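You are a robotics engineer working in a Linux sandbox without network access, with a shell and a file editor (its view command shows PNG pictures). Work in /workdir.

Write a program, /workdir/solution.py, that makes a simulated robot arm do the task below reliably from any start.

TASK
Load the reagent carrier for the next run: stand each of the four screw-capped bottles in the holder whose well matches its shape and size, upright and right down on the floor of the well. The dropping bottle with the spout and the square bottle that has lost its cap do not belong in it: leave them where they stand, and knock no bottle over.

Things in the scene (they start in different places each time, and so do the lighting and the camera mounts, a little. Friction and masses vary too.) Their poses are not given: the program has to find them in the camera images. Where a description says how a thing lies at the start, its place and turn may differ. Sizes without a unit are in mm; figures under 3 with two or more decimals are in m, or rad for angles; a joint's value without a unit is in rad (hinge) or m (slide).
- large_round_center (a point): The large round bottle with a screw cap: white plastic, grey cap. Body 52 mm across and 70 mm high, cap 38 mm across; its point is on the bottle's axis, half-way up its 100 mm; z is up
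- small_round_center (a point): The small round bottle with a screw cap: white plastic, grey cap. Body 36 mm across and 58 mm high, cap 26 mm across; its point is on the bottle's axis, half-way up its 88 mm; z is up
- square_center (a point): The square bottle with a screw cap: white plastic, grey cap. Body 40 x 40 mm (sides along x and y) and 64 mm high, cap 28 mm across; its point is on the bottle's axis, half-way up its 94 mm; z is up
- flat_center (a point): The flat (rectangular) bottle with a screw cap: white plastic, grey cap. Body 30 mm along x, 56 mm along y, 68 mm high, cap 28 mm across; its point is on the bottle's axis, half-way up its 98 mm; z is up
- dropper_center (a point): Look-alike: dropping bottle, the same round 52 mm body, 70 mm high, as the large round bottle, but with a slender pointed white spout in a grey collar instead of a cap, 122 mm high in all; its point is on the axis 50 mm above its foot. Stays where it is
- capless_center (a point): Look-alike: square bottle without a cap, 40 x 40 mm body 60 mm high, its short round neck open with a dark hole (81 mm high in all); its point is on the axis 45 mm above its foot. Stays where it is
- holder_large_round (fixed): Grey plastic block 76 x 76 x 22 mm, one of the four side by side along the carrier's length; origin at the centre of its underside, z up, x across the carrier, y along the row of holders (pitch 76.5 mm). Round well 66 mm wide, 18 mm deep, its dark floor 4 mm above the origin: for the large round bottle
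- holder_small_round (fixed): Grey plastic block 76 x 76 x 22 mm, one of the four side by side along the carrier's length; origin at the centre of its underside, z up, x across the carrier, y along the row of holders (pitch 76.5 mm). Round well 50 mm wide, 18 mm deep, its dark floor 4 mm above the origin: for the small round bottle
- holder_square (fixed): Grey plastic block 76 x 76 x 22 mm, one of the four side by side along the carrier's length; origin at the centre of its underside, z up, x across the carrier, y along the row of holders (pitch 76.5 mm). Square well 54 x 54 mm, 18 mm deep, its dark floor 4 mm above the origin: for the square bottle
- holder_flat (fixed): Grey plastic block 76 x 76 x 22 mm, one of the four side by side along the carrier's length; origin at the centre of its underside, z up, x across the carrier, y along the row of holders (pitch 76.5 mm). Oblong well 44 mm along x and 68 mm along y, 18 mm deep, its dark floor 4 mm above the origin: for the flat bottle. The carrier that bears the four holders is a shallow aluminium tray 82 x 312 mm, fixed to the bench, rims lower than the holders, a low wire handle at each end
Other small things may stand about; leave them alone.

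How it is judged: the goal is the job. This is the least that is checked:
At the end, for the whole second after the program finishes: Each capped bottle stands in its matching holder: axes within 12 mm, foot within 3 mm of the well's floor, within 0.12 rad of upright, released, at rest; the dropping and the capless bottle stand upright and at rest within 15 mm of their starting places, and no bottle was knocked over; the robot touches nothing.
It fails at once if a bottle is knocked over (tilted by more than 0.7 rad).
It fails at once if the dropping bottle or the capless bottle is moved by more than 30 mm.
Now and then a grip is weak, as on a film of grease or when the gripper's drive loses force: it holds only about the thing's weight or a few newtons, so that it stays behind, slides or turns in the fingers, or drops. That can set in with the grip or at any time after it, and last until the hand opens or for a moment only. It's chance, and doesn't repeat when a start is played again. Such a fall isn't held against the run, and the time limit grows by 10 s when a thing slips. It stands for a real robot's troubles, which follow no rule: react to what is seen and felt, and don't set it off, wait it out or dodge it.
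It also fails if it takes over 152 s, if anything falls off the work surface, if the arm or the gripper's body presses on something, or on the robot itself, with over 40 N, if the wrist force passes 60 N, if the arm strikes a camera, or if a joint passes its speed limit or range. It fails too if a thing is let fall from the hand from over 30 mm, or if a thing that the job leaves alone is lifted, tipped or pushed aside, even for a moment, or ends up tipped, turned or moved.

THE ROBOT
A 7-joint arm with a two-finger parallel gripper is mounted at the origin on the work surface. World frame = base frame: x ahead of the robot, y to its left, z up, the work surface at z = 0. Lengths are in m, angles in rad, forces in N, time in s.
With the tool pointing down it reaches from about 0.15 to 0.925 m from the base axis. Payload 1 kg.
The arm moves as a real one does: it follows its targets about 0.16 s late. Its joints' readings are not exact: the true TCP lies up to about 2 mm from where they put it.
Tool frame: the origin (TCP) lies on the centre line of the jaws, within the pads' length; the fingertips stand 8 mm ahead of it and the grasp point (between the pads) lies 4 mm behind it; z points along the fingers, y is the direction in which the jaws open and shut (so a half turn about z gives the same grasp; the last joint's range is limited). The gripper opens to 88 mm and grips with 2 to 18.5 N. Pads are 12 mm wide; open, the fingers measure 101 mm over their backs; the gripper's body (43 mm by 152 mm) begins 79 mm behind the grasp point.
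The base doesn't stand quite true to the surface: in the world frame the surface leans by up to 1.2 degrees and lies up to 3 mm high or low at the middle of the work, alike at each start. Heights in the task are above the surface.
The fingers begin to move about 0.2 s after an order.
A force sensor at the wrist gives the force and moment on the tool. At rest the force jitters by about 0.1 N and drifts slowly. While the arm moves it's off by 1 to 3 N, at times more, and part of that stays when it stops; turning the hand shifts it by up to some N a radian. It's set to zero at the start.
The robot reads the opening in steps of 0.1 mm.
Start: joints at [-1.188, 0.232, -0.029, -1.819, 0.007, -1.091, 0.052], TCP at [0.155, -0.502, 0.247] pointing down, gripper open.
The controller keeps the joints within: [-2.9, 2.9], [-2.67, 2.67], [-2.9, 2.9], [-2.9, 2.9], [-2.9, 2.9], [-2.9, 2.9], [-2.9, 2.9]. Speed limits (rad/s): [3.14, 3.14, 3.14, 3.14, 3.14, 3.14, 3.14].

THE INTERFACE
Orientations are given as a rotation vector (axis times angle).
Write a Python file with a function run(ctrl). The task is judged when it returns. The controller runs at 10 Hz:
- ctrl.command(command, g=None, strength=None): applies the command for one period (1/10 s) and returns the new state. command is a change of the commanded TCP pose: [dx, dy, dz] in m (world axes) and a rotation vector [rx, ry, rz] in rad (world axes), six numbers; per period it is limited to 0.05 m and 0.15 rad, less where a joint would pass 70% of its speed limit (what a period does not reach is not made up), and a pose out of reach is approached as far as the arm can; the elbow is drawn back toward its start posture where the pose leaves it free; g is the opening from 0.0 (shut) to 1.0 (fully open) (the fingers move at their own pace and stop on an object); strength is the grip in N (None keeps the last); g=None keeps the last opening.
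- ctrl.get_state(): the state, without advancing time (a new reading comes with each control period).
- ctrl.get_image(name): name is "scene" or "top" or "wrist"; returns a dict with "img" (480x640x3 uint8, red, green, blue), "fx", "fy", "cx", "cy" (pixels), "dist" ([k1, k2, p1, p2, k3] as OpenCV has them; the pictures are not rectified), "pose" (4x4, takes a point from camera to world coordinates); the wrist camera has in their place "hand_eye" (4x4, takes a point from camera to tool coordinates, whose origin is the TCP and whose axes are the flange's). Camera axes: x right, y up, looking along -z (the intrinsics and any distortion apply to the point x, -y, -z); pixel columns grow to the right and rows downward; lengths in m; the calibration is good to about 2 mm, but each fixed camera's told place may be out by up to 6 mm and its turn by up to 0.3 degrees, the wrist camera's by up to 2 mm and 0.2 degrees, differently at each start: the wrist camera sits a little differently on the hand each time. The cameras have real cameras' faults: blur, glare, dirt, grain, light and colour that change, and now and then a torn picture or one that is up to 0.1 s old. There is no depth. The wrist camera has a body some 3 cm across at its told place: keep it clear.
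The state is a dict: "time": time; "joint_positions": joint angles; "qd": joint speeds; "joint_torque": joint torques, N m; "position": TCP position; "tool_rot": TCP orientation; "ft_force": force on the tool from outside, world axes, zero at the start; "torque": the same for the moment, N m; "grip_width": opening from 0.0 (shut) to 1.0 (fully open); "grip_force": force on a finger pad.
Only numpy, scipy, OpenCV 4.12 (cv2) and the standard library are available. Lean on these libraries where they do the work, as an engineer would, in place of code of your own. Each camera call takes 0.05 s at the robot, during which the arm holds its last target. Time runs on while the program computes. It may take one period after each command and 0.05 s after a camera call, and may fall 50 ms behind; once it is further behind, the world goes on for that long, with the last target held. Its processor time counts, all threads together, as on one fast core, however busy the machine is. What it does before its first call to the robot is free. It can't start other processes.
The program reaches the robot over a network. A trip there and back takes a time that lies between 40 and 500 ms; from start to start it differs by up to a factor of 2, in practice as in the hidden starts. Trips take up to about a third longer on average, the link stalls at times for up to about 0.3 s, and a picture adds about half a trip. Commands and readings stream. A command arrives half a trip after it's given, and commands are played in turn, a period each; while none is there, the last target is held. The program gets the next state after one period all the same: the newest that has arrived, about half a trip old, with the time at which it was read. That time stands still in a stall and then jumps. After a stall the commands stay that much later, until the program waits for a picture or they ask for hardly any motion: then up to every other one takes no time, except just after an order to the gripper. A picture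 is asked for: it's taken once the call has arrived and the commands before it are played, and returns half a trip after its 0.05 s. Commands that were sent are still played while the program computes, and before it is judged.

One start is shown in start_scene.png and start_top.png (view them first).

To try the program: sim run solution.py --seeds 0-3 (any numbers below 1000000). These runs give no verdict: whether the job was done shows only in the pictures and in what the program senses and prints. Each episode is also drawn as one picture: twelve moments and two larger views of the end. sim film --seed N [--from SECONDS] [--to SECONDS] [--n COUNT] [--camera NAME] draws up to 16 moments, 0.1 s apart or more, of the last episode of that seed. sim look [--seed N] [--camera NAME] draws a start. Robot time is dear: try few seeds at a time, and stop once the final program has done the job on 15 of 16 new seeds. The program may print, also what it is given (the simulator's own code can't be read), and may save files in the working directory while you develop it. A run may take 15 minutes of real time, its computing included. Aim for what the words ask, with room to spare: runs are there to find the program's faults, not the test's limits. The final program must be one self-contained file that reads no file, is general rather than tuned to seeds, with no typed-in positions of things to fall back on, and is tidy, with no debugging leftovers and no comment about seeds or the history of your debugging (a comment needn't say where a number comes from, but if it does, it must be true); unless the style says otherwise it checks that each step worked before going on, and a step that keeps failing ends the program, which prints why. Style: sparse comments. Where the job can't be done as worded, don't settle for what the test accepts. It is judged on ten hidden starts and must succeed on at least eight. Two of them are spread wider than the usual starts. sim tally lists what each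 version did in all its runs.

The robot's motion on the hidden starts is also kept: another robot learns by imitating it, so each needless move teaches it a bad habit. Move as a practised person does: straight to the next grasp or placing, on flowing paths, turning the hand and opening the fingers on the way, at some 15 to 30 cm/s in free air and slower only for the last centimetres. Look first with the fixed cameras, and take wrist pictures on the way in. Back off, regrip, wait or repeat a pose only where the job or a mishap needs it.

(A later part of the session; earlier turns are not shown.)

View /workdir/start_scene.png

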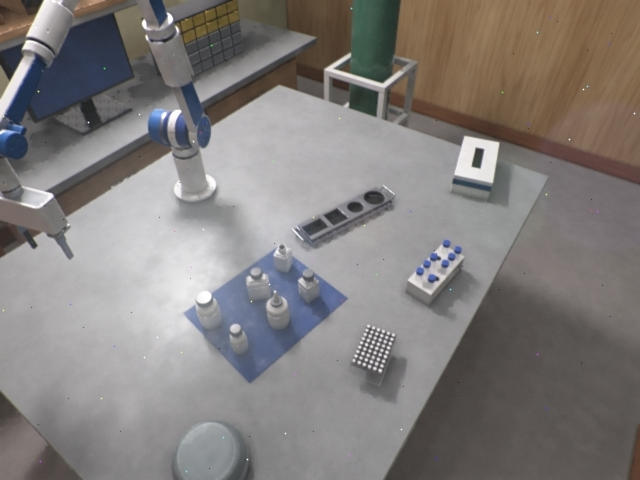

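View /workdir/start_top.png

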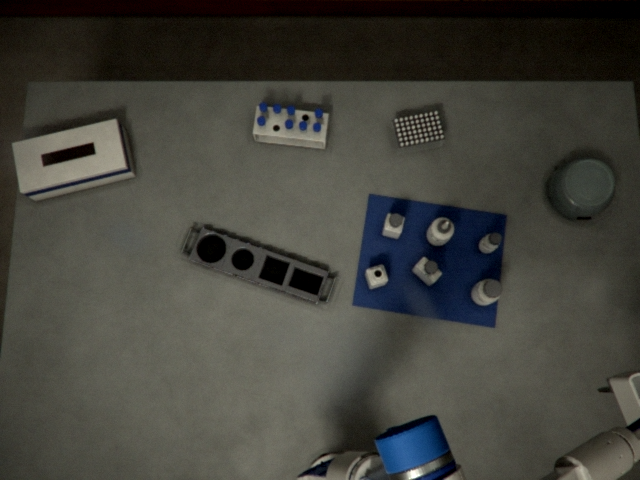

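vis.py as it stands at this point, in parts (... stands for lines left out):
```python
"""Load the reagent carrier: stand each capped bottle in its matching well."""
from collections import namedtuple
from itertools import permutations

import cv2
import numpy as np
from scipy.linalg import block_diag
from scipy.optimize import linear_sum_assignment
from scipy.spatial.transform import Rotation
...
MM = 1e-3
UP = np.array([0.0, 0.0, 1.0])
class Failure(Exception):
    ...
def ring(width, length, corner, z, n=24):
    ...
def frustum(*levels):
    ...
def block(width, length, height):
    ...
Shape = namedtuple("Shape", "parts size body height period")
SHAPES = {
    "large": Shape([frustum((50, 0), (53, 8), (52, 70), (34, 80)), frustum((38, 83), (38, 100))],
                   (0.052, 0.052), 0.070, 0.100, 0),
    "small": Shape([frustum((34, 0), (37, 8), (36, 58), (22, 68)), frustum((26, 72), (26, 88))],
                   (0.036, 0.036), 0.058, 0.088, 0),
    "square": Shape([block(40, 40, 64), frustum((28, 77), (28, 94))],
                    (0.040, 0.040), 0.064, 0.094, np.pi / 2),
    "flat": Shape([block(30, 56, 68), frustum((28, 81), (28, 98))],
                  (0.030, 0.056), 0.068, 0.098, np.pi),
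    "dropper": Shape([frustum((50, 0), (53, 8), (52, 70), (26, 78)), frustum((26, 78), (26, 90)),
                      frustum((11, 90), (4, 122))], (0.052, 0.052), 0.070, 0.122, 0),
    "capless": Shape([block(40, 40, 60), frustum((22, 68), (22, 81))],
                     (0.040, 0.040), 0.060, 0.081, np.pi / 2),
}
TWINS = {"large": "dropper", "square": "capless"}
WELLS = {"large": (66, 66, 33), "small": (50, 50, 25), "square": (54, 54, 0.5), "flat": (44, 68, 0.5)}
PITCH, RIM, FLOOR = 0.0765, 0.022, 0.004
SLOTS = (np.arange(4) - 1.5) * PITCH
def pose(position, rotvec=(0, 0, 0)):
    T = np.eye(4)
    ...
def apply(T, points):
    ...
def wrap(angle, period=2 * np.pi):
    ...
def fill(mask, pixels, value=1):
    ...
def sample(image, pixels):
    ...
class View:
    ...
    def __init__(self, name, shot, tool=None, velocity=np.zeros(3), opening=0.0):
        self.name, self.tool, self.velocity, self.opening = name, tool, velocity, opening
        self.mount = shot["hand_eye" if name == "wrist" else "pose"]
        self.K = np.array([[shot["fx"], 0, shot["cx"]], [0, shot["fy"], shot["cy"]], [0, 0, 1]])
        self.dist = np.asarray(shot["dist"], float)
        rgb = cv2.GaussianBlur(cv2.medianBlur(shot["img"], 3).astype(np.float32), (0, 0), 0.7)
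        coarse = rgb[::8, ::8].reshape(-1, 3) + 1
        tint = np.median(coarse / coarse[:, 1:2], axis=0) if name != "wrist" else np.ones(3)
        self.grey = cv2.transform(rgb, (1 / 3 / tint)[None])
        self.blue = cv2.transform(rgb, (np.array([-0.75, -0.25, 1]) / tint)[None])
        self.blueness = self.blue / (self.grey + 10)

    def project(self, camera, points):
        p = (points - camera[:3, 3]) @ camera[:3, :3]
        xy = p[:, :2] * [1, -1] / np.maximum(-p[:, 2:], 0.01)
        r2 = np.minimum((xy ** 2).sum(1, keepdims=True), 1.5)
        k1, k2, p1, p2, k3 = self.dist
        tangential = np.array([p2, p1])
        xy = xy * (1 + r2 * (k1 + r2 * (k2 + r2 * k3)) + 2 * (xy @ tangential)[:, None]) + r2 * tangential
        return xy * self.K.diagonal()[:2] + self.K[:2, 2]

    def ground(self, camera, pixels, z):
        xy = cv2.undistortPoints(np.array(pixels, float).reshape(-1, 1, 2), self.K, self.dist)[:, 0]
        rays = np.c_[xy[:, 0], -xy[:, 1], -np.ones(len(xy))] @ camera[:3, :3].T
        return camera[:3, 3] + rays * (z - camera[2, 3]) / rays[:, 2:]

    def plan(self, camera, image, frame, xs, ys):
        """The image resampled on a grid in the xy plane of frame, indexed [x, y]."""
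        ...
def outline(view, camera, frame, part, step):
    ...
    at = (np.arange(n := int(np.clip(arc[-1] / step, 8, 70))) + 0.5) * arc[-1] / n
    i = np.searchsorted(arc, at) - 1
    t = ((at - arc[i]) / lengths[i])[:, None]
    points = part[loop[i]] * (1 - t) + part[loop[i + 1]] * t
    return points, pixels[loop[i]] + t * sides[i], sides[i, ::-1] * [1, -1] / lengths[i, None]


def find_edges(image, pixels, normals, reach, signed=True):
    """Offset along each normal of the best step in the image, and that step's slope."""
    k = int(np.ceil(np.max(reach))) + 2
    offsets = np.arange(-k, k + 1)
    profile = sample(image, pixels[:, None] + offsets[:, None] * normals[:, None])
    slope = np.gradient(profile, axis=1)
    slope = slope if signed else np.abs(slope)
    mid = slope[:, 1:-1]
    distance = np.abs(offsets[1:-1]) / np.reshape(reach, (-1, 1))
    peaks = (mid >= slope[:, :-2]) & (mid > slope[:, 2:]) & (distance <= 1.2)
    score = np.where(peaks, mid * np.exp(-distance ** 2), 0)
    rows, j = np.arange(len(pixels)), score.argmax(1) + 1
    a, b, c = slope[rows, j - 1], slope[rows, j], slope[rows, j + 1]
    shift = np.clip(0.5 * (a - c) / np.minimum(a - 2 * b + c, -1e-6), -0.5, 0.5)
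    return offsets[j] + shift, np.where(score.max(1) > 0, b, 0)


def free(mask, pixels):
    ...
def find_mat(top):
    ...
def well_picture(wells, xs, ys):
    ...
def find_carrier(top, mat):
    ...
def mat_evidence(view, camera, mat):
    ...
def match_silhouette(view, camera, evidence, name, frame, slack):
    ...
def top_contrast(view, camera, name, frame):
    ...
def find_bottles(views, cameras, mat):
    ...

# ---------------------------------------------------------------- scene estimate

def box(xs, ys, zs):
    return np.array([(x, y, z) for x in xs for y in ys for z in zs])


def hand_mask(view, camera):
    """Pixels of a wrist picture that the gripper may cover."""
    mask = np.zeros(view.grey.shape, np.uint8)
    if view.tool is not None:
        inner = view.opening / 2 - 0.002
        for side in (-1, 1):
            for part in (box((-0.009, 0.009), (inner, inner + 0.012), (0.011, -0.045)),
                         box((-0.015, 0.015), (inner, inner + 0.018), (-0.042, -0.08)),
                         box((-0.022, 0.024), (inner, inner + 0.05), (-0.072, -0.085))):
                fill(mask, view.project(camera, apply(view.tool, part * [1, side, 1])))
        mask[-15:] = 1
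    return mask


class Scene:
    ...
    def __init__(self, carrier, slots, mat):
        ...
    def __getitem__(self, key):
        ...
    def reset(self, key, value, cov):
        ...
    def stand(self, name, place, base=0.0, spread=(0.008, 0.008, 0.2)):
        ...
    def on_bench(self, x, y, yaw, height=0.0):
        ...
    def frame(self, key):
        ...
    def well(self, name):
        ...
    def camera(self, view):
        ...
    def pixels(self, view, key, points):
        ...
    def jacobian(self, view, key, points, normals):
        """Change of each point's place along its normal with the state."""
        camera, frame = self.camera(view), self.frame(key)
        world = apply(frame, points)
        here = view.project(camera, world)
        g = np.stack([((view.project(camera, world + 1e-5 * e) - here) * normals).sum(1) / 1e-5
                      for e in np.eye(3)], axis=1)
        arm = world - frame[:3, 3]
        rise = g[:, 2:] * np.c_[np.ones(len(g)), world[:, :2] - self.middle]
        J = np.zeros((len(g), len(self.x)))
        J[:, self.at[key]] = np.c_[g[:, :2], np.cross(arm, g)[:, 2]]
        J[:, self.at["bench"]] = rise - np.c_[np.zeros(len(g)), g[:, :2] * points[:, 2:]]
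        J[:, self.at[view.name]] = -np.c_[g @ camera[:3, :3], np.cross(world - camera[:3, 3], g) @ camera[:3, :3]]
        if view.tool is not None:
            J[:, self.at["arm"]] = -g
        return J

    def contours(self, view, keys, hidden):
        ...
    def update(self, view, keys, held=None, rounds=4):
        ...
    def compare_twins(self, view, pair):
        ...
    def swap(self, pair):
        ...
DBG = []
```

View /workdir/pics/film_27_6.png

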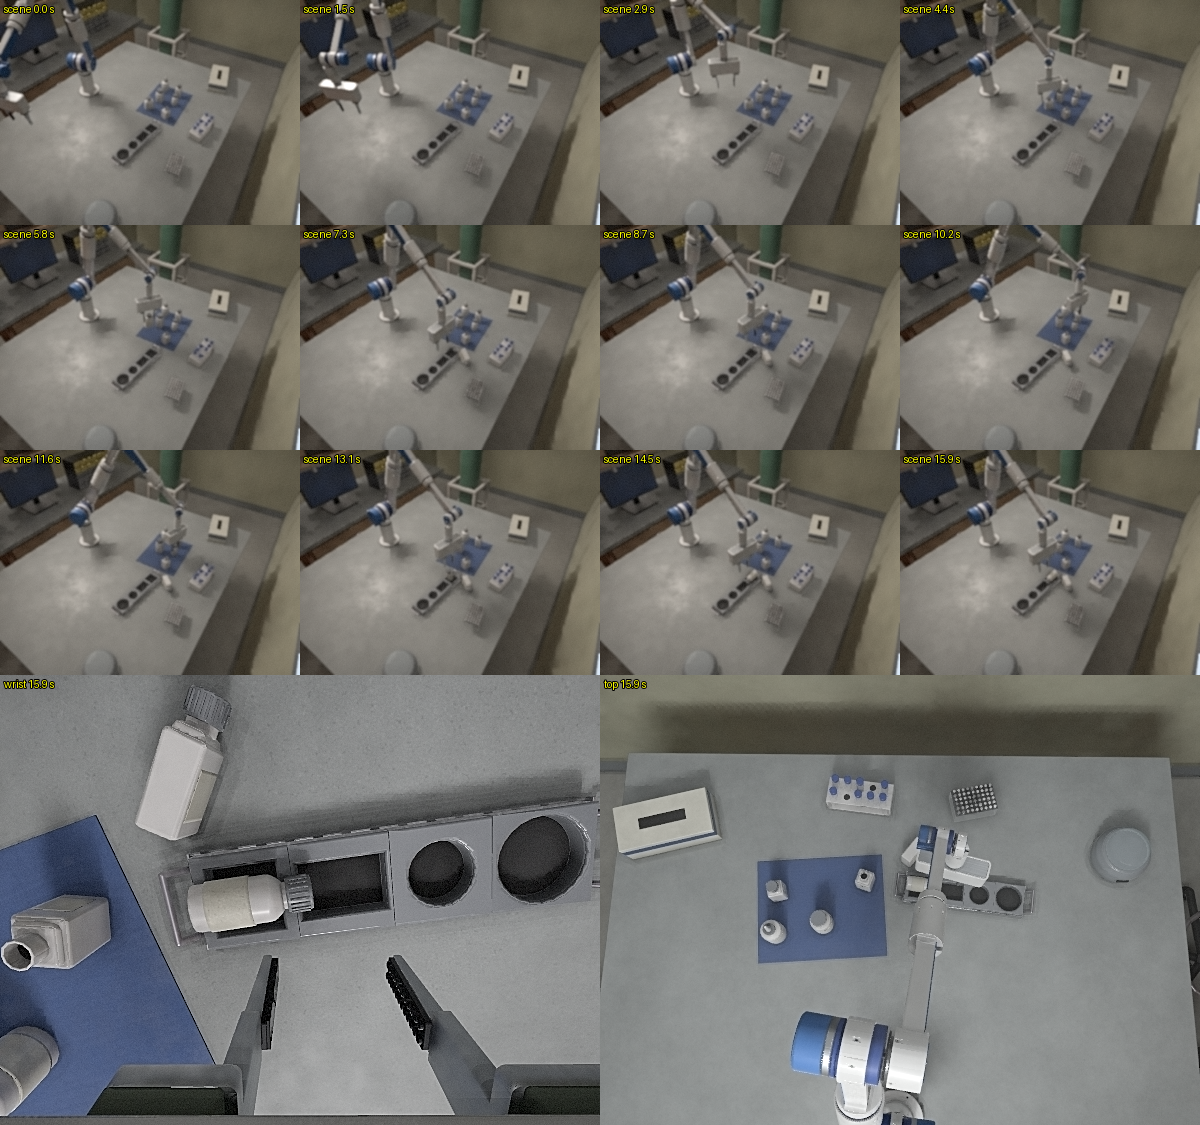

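```bash
cd /workdir; python3 - <<'E'
s=open('vis.py').read()
s=s.replace("from itertools import permutations","from functools import cached_property\nfrom itertools import permutations, product")
s=s.replace('''        self.blueness = self.blue / (self.grey + 10)
''','''        self.blueness = self.blue / (self.grey + 10)

    @cached_property
    def tones(self):
        return np.dstack([self.grey, self.blue])

    @cached_property
    def grain(self):
        """Slope of the picture below which an edge does not stand out."""
        return 0.8 + 1.5 * np.median(np.abs(self.grey[::8, 2::8] - self.grey[::8, :-2:8]))

    def edge_field(self, blur):
        """Edge direction at each pixel as a doubled-angle vector, of length 1 on a clear edge."""
        tones = cv2.GaussianBlur(self.tones, (0, 0), blur)
        gx, gy = (cv2.Sobel(tones, cv2.CV_32F, *d, scale=1 / 8) for d in ((1, 0), (0, 1)))
        xx, yy, xy = (a[..., 0] + a[..., 1] for a in (gx * gx, gy * gy, gx * gy))
        return np.dstack([xx - yy, 2 * xy]) / (xx + yy + (1.5 * self.grain / blur) ** 2)[..., None]
''')
s=s.replace('''def find_edges(image, pixels, normals, reach, signed=True):
    """Offset along each normal of the best step in the image, and that step's slope."""''','''def find_edges(image, pixels, normals, reach):
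    """Offset along each normal of the best edge and its slope: a rise, or any change if there are channels."""''')
s=s.replace("slope = slope if signed else np.abs(slope)","slope = np.linalg.norm(slope, axis=2) if slope.ndim == 3 else slope")
s=s.replace('''        here = view.project(camera, world)
        g = np.stack([((view.project(camera, world + 1e-5 * e) - here) * normals).sum(1) / 1e-5
                      for e in np.eye(3)], axis=1)
''','''        g = normal_rate(view, camera, world, normals)
''')
s=s.replace('''def find_edges(''','''def normal_rate(view, camera, points, normals):
    """Pixels along its normal that each point's image moves per metre of world x, y and z."""
    moved = view.project(camera, (points + 1e-5 * np.eye(4, 3)[:, None]).reshape(-1, 3)).reshape(4, -1, 2)
    return ((moved[:3] - moved[3]) * normals).sum(2).T / 1e-5


def find_edges(''')
s=s.replace("\nDBG = []\n",'''

# ---------------------------------------------------------------- a bottle in any pose

class Sight:
    """A picture in which one bottle is sought; the hand and the other bottles are masked."""

    def __init__(self, scene, view, name, mask_others=True):
        self.view, self.name, self.camera = view, name, scene.camera(view)
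        self.hidden = hand_mask(view, self.camera, -0.002)
        for other in set(scene.base) - {name} if mask_others else ():
            for part in SHAPES[other].parts:
                fill(self.hidden, scene.pixels(view, other, part * [1.1, 1.1, 1]))

    def silhouette(self, frame):
        """Outline of body and cap, without what the nearer hides of the farther."""
        step = 6 if self.view.name == "wrist" else 2
        parts = sorted(SHAPES[self.name].parts,
                       key=lambda part: np.linalg.norm(apply(frame, part.mean(0)) - self.camera[:3, 3]))
        near, far = (outline(self.view, self.camera, frame, part, step) for part in parts)
        shown = (far[1] @ near[2].T - (near[1] * near[2]).sum(1)).max(1) > 1
        return [np.vstack([a, b[shown]]) for a, b in zip(near, far)]

    def visible(self, frame):
        points, pixels, normals = self.silhouette(frame)
        keep = free(self.hidden, pixels)
        return apply(frame, points[keep]), pixels[keep], normals[keep]

    def support(self, frame):
        """How well the outline follows edges in the picture, from about 0 to 1."""
        _, pixels, normals = self.visible(frame)
        if len(pixels) < 12:
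            return 0.0
        tangents = normals[:, ::-1] * [1, -1]
        probes = pixels[:, None] + np.linspace(-1.5, 1.5, 3)[:, None] * normals[:, None]
        across, along = (((sample(self.view.tones, probes + d[:, None])
                           - sample(self.view.tones, probes - d[:, None])) ** 2).sum(2) for d in (normals, tangents))
        return np.mean(((across - along) / (across + along + (2 * self.view.grain) ** 2)).max(1))

    def whiteness(self, frame):
        """1 if the body is about as bright as the bench and not blue, down to 0."""
        axis = np.outer(np.linspace(0.2, 0.9, 6) * SHAPES[self.name].body, UP)
        pixels = self.view.project(self.camera, apply(frame, axis))[None]
        bright = sample(self.view.grey, pixels) / np.quantile(self.view.grey[::8, ::8], 0.7)
        return np.mean(np.clip(3 * bright - 1, 0, 1) * np.clip(2 - 6 * sample(self.view.blueness, pixels), 0, 1))

    def rank(self, frames, shifts, blur):
        """The frames, each moved by its best shift, in order of how well they match the edges."""
        field = self.view.edge_field(blur) * (1 - self.hidden)[..., None]
        field[[0, -1]] = field[:, [0, -1]] = 0
        scored = []
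        for frame in frames:
            _, pixels, normals = self.silhouette(frame)
            centre = apply(frame, 0.045 * UP)
            moves = self.view.project(self.camera, centre + shifts) - self.view.project(self.camera, centre[None])
            nx, ny = normals.T
            doubled = np.c_[nx * nx - ny * ny, 2 * nx * ny].ravel() / len(pixels)
            scores = sample(field, moves[:, None] + pixels).reshape(len(shifts), -1) @ doubled
            scored.append((scores.max(), pose(shifts[scores.argmax()]) @ frame))
        return [frame for _, frame in sorted(scored, key=lambda s: -s[0])]


def fit_pose(sights, frame, spread, rounds=4):
    """Fit a bottle's frame to edges; spread is the doubt in shift and turn along its own axes."""
    pivot = pose(0.045 * UP)
    frame, total = frame @ pivot, np.zeros(6)
    for k in range(rounds):
        A = np.diag(1 / np.square(spread))
        b = -A @ total
        for sight in sights:
            world, pixels, normals = sight.visible(frame @ np.linalg.inv(pivot))
            if len(world) < 8:
                continue
            g = normal_rate(sight.view, sight.camera, world, normals)
            J = np.c_[g @ frame[:3, :3], np.cross(world - frame[:3, 3], g) @ frame[:3, :3]]
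            reach = 2.5 + (7 if sight.view.name == "wrist" else 2) * 0.5 ** k
            offset, slope = find_edges(sight.view.tones, pixels, normals, reach)
            weight = slope ** 2 / (slope ** 2 + (2 * sight.view.grain) ** 2) / (1 + (2.5 * offset / reach) ** 2)
            weight *= min(1, 20 / len(world))
            A += J.T @ (J * weight[:, None])
            b += J.T @ (weight * offset)
        step = np.linalg.solve(A, b)
        frame, total = frame @ pose(step[:3], step[3:]), total + step
    return frame @ np.linalg.inv(pivot)


def resting_frames(name, centre, base):
    """The ways a bottle can stand or lie with its middle over centre."""
    shape = SHAPES[name]
    for yaw in np.arange(0, shape.period - 1e-6, np.pi / 8) if shape.period else [0]:
        yield pose([*centre, base], yaw * UP)
    for roll in (0, 1) if shape.size[0] != shape.size[1] else (0,):
        lying = pose([0, 0, 0], [0, np.pi / 2, 0]) @ pose(-0.045 * UP, roll * np.pi / 2 * UP)
        for yaw in np.arange(24) * np.pi / 12:
            yield pose([*centre, base + shape.size[roll] / 2], yaw * UP) @ lying


def search_bottle(scene, views, name, centre, tiles):
    """Best pose of a bottle within some 6 cm tiles of centre, and its score."""
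    sights = [Sight(scene, view, name) for view in views]
    wrist = sights[0]
    frames = []
    for tile in product(np.arange(-tiles, tiles + 1) * 0.06, repeat=2):
        spot = centre[:2] + tile
        x, y, _ = apply(np.linalg.inv(scene.frame("carrier")), np.r_[spot, 0])
        for base in (0, RIM) if abs(x) < 0.08 and abs(y) < 0.2 else (0,):
            frames += resting_frames(name, spot, scene.on_bench(*spot, 0, base)[2, 3])
    grid = np.arange(-0.03, 0.031, 0.004)
    ranked = wrist.rank(frames, box(grid, grid, [0]), 2.5)
    ranked = [frame for frame in ranked[:300] if wrist.whiteness(frame) > 0.5][:25]
    spread = [0.008] * 3 + [0.2, 0.2, 0.3 if SHAPES[name].period else 1e-4]
    best = -1.0, None
    for frame in ranked:
        for _ in range(2):
            frame = fit_pose(sights, frame, spread)
        score = 0.75 * wrist.support(frame) + 0.25 * sights[1].support(frame)
        DBG.append(('cand', score, frame)) #D
        if score > best[0]:
            best = score, frame
    return best


def held_pose(scene, view, name, held):
    """Frame of the bottle in the tool as the wrist picture shows it, and the support for that."""
    sight = Sight(scene, view, name, mask_others=False)
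    tool = pose(scene["arm"]) @ view.tool
    sideways = abs(held[1, 0]) > 0.7
    spread = [2e-4, 0.002, 0.002, 0.03, 1e-4, 1e-4] if sideways else [0.002, 2e-4, 0.002, 1e-4, 0.03, 1e-4]

    def refine(frame):
        frame = fit_pose([sight], frame, spread, 3)
        return sight.support(frame), frame

    score, frame = refine(tool @ held)
    if score < GOOD_FIT:
        frames = [tool @ pose([0, 0, 0], [0, turn, 0]) @ held @ pose(-slide * UP)
                  for turn in np.arange(-0.72, 0.73, 0.06) for slide in np.arange(-0.008, 0.05, 0.003)]
        ranked = sight.rank(frames, np.outer(np.arange(-3, 4) * 0.0015, tool[:3, 0]), 2.0)
        other = max(map(refine, ranked[:6]), key=lambda fit: fit[0])
        if other[0] > score + 0.08:
            score, frame = other
    return np.linalg.inv(tool) @ frame, score

GOOD_FIT = 0.55
DBG = [] #D
''')
s=s.replace('''def hand_mask(view, camera):''','''def hand_mask(view, camera, margin=0.0):''')
s=s.replace("inner = view.opening / 2 - 0.002","inner = view.opening / 2 - 0.002 - margin")
open('vis.py','w').write(s)
E
cat > t4.py <<'E'
import pickle,glob,time
exec(open('vis.py').read()+open('mot.py').read())
np.set_printoptions(precision=1,suppress=True,linewidth=150)
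class Fake:
    def __init__(s,P): s.P=list(P)
    def look(s,n=None):
        n,shot,st,v,tag=s.P.pop(0); s.tag=tag; s.shot=shot
        return View(n,shot,pose(st['position'],st['tool_rot']),v,st['grip_width']*.088) if n=='wrist' else View(n,shot)
def over(img,sg,F,c=(0,255,0)):
    for p in sg.visible(F)[1]: cv2.circle(img,tuple(p.round().astype(int)),1,c,-1)
if __name__=='__main__':
  out=[]
  for f in sorted(glob.glob('d/r_*.pkl')):
    L,P=pickle.load(open(f,'rb'));A=Fake(P);S=survey(A)
    while A.P:
        v=A.look();name,ph=A.tag.split()
        if ph=='go': S.update(v,list(S.base)); S.base.pop(name)
        if ph=='carry':
            q=np.pi/2 if name=='flat' and v.opening<.04 else 0
            held=np.linalg.inv(pose(grip_height(name)*UP,q*UP)@pose([0,0,0],[np.pi,0,0]))
            t=time.process_time();h,sc=held_pose(S,v,name,held);t=time.process_time()-t
            sg=Sight(S,v,name,False);T=pose(S['arm'])@v.tool
            wrong=[pose([0,0,.006])@held,pose([0,0,-.006])@held,pose([0,0,-.015])@held,pose([0,0,0],[0,.15,0])@held]
            w=[held_pose(S,v,name,x) for x in wrong]
            print(f[4:10],name.ljust(6),round(sc,2),round(t,3),(h-held)[:3,3]*1e3,round(h[0,2],3),'|',[(round(float(b),2),int(np.abs(a-h)[:3,3].max()*1e3)) for a,b in w])
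            im=A.shot['img'][...,::-1].copy();over(im,sg,T@h);out.append(im[200:,240:480])
  cv2.imwrite('m.png',np.vstack([np.hstack(out[i:i+8]) for i in range(0,32,8)]))
E
OMP_NUM_THREADS=1 python3 t4.py
```

View /workdir/m.png

```text
202542 small  0.74 0.007 [-0.4 -0.3 -2.2] -0.0 | [(0.59, 5), (0.72, 2), (0.78, 0), (0.78, 0)]
202542 flat   0.78 0.008 [-2.1 -0.3  1.7] 0.011 | [(0.61, 1), (0.78, 0), (0.78, 0), (0.78, 0)]
202542 large  0.84 0.008 [-1.6 -0.5 -0.8] 0.008 | [(0.83, 0), (0.57, 2), (0.83, 0), (0.84, 0)]
202542 square 0.81 0.007 [-2.1 -0.  -0.4] 0.019 | [(0.62, 2), (0.62, 4), (0.81, 0), (0.8, 0)]
203532 flat   0.81 0.007 [-1.8  0.3 -0.5] 0.032 | [(0.62, 3), (0.86, 3), (0.86, 3), (0.85, 4)]
203532 small  0.46 0.489 [ 7.6 -0.  37.4] -0.036 | [(0.46, 0), (0.46, 0), (0.44, 8), (0.43, 0)]
203532 large  0.83 0.007 [-0.4  0.1  0. ] 0.008 | [(0.75, 1), (0.83, 0), (0.59, 14), (0.83, 0)]
203532 square 0.76 0.007 [-0.3  0.   0.3] 0.014 | [(0.79, 0), (0.83, 3), (0.61, 13), (0.84, 2)]
209298 square 0.82 0.007 [-1.1  0.6 -2.2] 0.024 | [(0.58, 4), (0.81, 0), (0.8, 0), (0.83, 1)]
209298 large  0.86 0.007 [-0.  -0.  -2.6] -0.005 | [(0.56, 5), (0.86, 0), (0.87, 0), (0.72, 6)]
209298 small  0.81 0.007 [-1.  -0.1 -3.1] 0.008 | [(0.57, 6), (0.81, 0), (0.82, 0), (0.58, 7)]
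209298 flat   0.83 0.007 [-0.9 -0.  -1.6] 0.007 | [(0.63, 4), (0.87, 0), (0.88, 0), (0.64, 8)]
212666 square 0.8 0.007 [-1.9  0.3 -1.3] 0.025 | [(0.6, 4), (0.58, 5), (0.82, 2), (0.81, 2)]
212666 small  0.84 0.007 [-1.8  0.  -0.1] 0.018 | [(0.59, 3), (0.58, 4), (0.85, 0), (0.84, 0)]
212666 flat   0.8 0.007 [-2.2 -0.   2.5] 0.009 | [(0.79, 1), (0.56, 10), (0.82, 14), (0.82, 0)]
212666 large  0.84 0.007 [-0.8 -0.1  1.5] -0.001 | [(0.85, 0), (0.67, 7), (0.6, 15), (0.85, 0)]
212815 small  0.8 0.007 [-0.9  0.2 -1.7] 0.012 | [(0.81, 3), (0.74, 1), (0.81, 3), (0.63, 7)]
212815 square 0.78 0.007 [-2.9  0.2 -1. ] 0.036 | [(0.59, 4), (0.8, 1), (0.8, 1), (0.61, 7)]
212815 large  0.78 0.007 [-1.3  0.4  0.6] 0.011 | [(0.67, 1), (0.56, 5), (0.81, 1), (0.82, 1)]
212815 flat   0.75 0.007 [-1.7  0.5  1.5] 0.019 | [(0.66, 2), (0.79, 0), (0.66, 14), (0.78, 0)]
213867 large  0.82 0.007 [-0.5 -0.3 -0.3] -0.005 | [(0.83, 0), (0.75, 2), (0.84, 1), (0.83, 0)]
213867 flat   0.76 0.007 [-2.6 -0.3  1.8] 0.006 | [(0.78, 1), (0.7, 7), (0.78, 1), (0.77, 1)]
213867 small  0.81 0.007 [-0.9 -0.1  0.5] 0.012 | [(0.77, 2), (0.66, 5), (0.57, 17), (0.63, 4)]
213867 square 0.77 0.007 [-1.7 -0.1 -0.7] 0.021 | [(0.78, 0), (0.78, 0), (0.78, 0), (0.77, 0)]
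220452 small  0.82 0.007 [-0.4  0.1 -0.7] 0.008 | [(0.73, 3), (0.78, 0), (0.82, 0), (0.81, 0)]
220452 square 0.79 0.007 [-1.7  0.  -0. ] 0.025 | [(0.72, 2), (0.59, 4), (0.65, 17), (0.81, 1)]
220452 flat   0.83 0.006 [-1.6 -0.3  2.7] -0.002 | [(0.86, 1), (0.57, 6), (0.83, 15), (0.86, 0)]
220452 large  0.85 0.007 [-1. -0.  2.] -0.009 | [(0.84, 0), (0.85, 0), (0.56, 16), (0.59, 8)]
226876 small  0.85 0.007 [-0.9 -0.1 -1.4] 0.017 | [(0.61, 3), (0.84, 0), (0.85, 0), (0.58, 5)]
226876 flat   0.83 0.007 [-2.4 -0.   3. ] 0.005 | [(0.72, 2), (0.68, 5), (0.62, 15), (0.84, 0)]
226876 large  0.87 0.007 [0.1 0.2 2.4] -0.007 | [(0.87, 0), (0.6, 9), (0.64, 16), (0.88, 0)]
226876 square 0.83 0.007 [-1.3  0.2  2.2] 0.014 | [(0.83, 0), (0.84, 0), (0.7, 18), (0.83, 0)]
```

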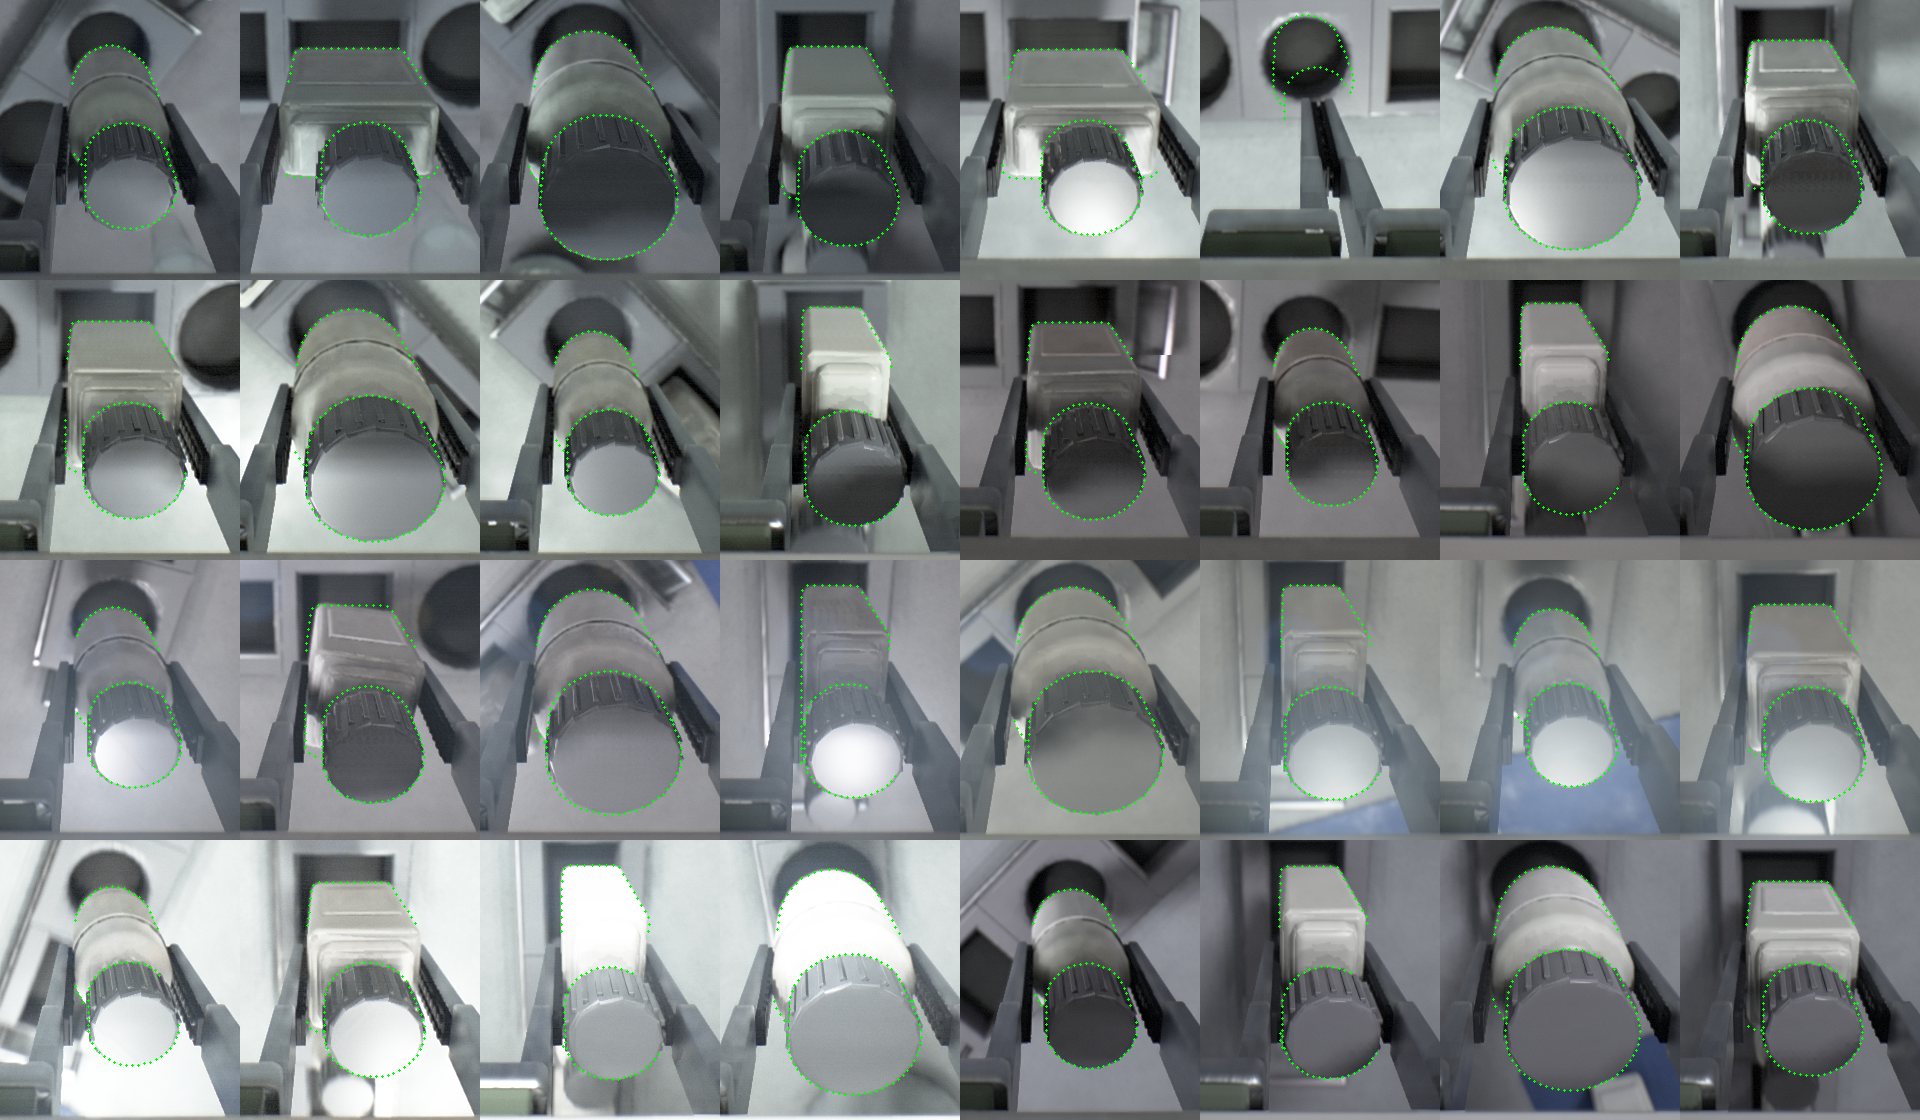

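```bash
cd /workdir; python3 - <<'E'
s=open('vis.py').read()
s=s.replace('''        return [np.vstack([a, b[shown]]) for a, b in zip(near, far)]
''','''        lines = [near, [a[shown] for a in far]]
        if frame[:3, 2] @ (self.camera[:3, 3] - frame[:3, 3]) > SHAPES[self.name].height + 0.05:
            lid = outline(self.view, self.camera, frame, SHAPES[self.name].parts[1][-24:], step)
            lines.append([a[outside(lid[1], near) < -2] for a in lid])
        return [np.vstack(a) for a in zip(*lines)]
''')
s=s.replace("shown = (far[1] @ near[2].T - (near[1] * near[2]).sum(1)).max(1) > 1","shown = outside(far[1], near) > 1")
s=s.replace('''def normal_rate(''','''def outside(pixels, contour):
    """Signed distance of pixels from a convex outline."""
    _, border, normals = contour
    return (pixels @ normals.T - (border * normals).sum(1)).max(1)


def normal_rate(''')
a=s.index("    def refine(frame):");b=s.index("GOOD_FIT = 0.55")
s=s[:a]+'''    def best_fit(frames):
        fits = [fit_pose([sight], frame, spread, 3) for frame in frames]
        return max(((sight.support(frame), frame) for frame in fits), key=lambda fit: fit[0])

    score, frame = best_fit([tool @ held])
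    slid = [held @ pose(-slide * UP) for slide in np.arange(-0.009, 0.05, 0.003)]
    shifts = np.outer(np.arange(-2, 3) * 0.0015, tool[:3, 0])
    for turns, count in (([0], 1), (np.arange(-0.72, 0.73, 0.06), 8)):
        frames = [tool @ pose([0, 0, 0], [0, turn, 0]) @ h for turn in turns for h in slid]
        other = best_fit(sight.rank(frames, shifts, 2.0)[:count])
        if other[0] > score + 0.04:
            score, frame = other
        if score > GOOD_FIT:
            break
    return np.linalg.inv(tool) @ frame, score

'''+s[b:].replace("0.55","0.66")
open('vis.py','w').write(s)
E
OMP_NUM_THREADS=1 python3 t4.py
cat > t5.py <<'E'
from t4 import *
L,P=pickle.load(open(glob.glob('d/x_*.pkl')[0],'rb'));A=Fake(P);S=survey(A);out=[]
for k in range(2):
    v=A.look(); name=['flat','small'][k]; S.update(v,list(S.base)); S.base.pop(name)
    top=A.look();sc=A.look();si=A.shot['img'][...,::-1].copy();w=A.look();DBG.clear()
    t=time.process_time();s,F=search_bottle(S,[w,sc],name,w.tool[:3,3],2);print(time.process_time()-t,s,F[:3,3]*1e3,F[:3,2]*100)
    print(sorted([(round(float(d[1]),2),int(np.linalg.norm(d[2][:3,3]-F[:3,3])*1e3)) for d in DBG])[::-1])
    im=A.shot['img'][...,::-1].copy();over(im,Sight(S,w,name),F);over(si,Sight(S,sc,name),F);out.append(np.hstack([im,si]))
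cv2.imwrite('m.png',np.vstack(out))
E
OMP_NUM_THREADS=1 python3 t5.py
```

View /workdir/m.png

```text
202542 small  0.76 0.055 [ 0.  -0.2 -3.1] -0.006 | [(0.76, 0), (0.76, 0), (0.76, 0), (0.7, 1)]
202542 flat   0.74 0.054 [-2.  -0.2  1.9] 0.006 | [(0.76, 1), (0.76, 1), (0.76, 1), (0.76, 1)]
202542 large  0.74 0.056 [-1.6 -0.5 -1. ] 0.011 | [(0.73, 0), (0.73, 0), (0.73, 0), (0.75, 0)]
202542 square 0.75 0.107 [-2.1  0.  -0.2] 0.016 | [(0.76, 0), (0.76, 0), (0.76, 0), (0.76, 0)]
203532 flat   0.77 0.056 [-2.8  0.3  4.3] -0.012 | [(0.77, 0), (0.77, 0), (0.77, 0), (0.7, 17)]
203532 small  0.45 0.68 [10.8  0.1 24.5] -0.179 | [(0.45, 0), (0.45, 0), (0.46, 6), (0.43, 10)]
203532 large  0.81 0.057 [-0.1  0.2  0.7] -0.007 | [(0.81, 0), (0.81, 0), (0.81, 0), (0.81, 0)]
203532 square 0.75 0.055 [-0.2  0.   0.6] 0.009 | [(0.71, 0), (0.73, 0), (0.73, 0), (0.76, 0)]
209298 square 0.73 0.053 [-1.2  0.5 -1.9] 0.02 | [(0.75, 0), (0.75, 0), (0.75, 0), (0.77, 2)]
209298 large  0.77 0.056 [-0.1 -0.  -3.1] 0.002 | [(0.81, 0), (0.82, 0), (0.81, 0), (0.85, 1)]
209298 small  0.85 0.058 [-1.   0.  -2.1] -0.009 | [(0.85, 0), (0.85, 0), (0.85, 0), (0.85, 0)]
209298 flat   0.83 0.056 [-0.9 -0.1 -1.5] 0.007 | [(0.84, 0), (0.86, 0), (0.84, 0), (0.75, 8)]
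212666 square 0.77 0.051 [-2.1  0.3  0.1] 0.007 | [(0.77, 0), (0.77, 0), (0.77, 0), (0.76, 0)]
212666 small  0.8 0.055 [-1.7  0.1  0.1] 0.014 | [(0.8, 0), (0.8, 0), (0.8, 0), (0.8, 0)]
212666 flat   0.79 0.058 [-2.1  0.   2.7] 0.003 | [(0.81, 0), (0.81, 0), (0.81, 0), (0.82, 1)]
212666 large  0.83 0.079 [-0.8 -0.1  1.8] -0.006 | [(0.82, 0), (0.82, 0), (0.82, 0), (0.83, 0)]
212815 small  0.68 0.063 [-0.9  0.1 -1.8] 0.013 | [(0.7, 0), (0.7, 0), (0.7, 0), (0.79, 14)]
212815 square 0.69 0.056 [-2.7  0.2 -0.9] 0.032 | [(0.72, 2), (0.72, 2), (0.72, 2), (0.71, 0)]
212815 large  0.77 0.168 [-1.4  0.4  2.2] -0.008 | [(0.77, 0), (0.77, 0), (0.77, 0), (0.78, 0)]
212815 flat   0.76 0.126 [-1.6  0.5  3.2] -0.008 | [(0.77, 0), (0.77, 0), (0.77, 0), (0.72, 12)]
213867 large  0.77 0.163 [-0.5 -0.3 -0.3] -0.005 | [(0.76, 0), (0.76, 0), (0.76, 0), (0.77, 0)]
213867 flat   0.78 0.271 [-2.6 -0.2  2.8] -0.007 | [(0.67, 6), (0.72, 7), (0.67, 6), (0.7, 13)]
213867 small  0.79 0.056 [-1.1 -0.   2. ] -0.004 | [(0.79, 0), (0.79, 0), (0.79, 0), (0.7, 13)]
213867 square 0.75 0.058 [-1.8  0.  -0. ] 0.013 | [(0.74, 1), (0.74, 1), (0.74, 1), (0.78, 2)]
220452 small  0.8 0.276 [-0.3  0.   0.2] -0.008 | [(0.75, 0), (0.75, 0), (0.75, 0), (0.79, 0)]
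220452 square 0.76 0.059 [-1.7  0.1  1.2] 0.008 | [(0.76, 0), (0.76, 0), (0.76, 0), (0.72, 14)]
220452 flat   0.82 0.058 [-1.6 -0.2  2.8] -0.004 | [(0.82, 0), (0.82, 0), (0.82, 0), (0.71, 11)]
220452 large  0.82 0.074 [-0.9 -0.1  1.8] -0.008 | [(0.83, 0), (0.83, 0), (0.83, 0), (0.83, 1)]
226876 small  0.78 0.119 [-0.9 -0.1 -1.2] 0.016 | [(0.79, 1), (0.81, 0), (0.79, 1), (0.69, 13)]
226876 flat   0.82 0.141 [-2.4  0.   3.1] 0.002 | [(0.82, 0), (0.82, 0), (0.82, 0), (0.74, 8)]
226876 large  0.86 0.258 [0.1 0.2 2.5] -0.009 | [(0.84, 0), (0.86, 0), (0.86, 0), (0.72, 10)]
226876 square 0.83 0.055 [-1.2  0.2  2.6] 0.005 | [(0.82, 0), (0.82, 0), (0.82, 0), (0.68, 10)]
4.176201029 0.76335984 [630.9 -17.   25.9] [ 79.6 -60.5  -2.8]
[(0.76, 0), (0.76, 0), (0.72, 71), (0.72, 70), (0.72, 70), (0.65, 54), (0.62, 109), (0.62, 103), (0.6, 105), (0.6, 104), (0.54, 163), (0.51, 48), (0.47, 195), (0.46, 194), (0.46, 170), (0.44, 123), (0.43, 190), (0.42, 197), (0.4, 187), (0.4, 171), (0.38, 178), (0.38, 175), (0.38, 30), (0.37, 187), (0.37, 184)]
2.0757312939999997 0.7667315 [570.5 -24.3  38.8] [ -9.1 -99.2   9.2]
[(0.77, 0), (0.72, 5), (0.67, 61), (0.65, 2), (0.63, 59), (0.6, 117), (0.6, 117), (0.59, 18), (0.58, 119), (0.58, 62), (0.58, 11), (0.57, 119), (0.57, 68), (0.55, 60), (0.55, 14), (0.53, 74), (0.47, 62), (0.47, 62), (0.46, 121), (0.44, 85), (0.41, 164), (0.41, 99), (0.41, 49), (0.4, 173), (0.37, 67)]
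```

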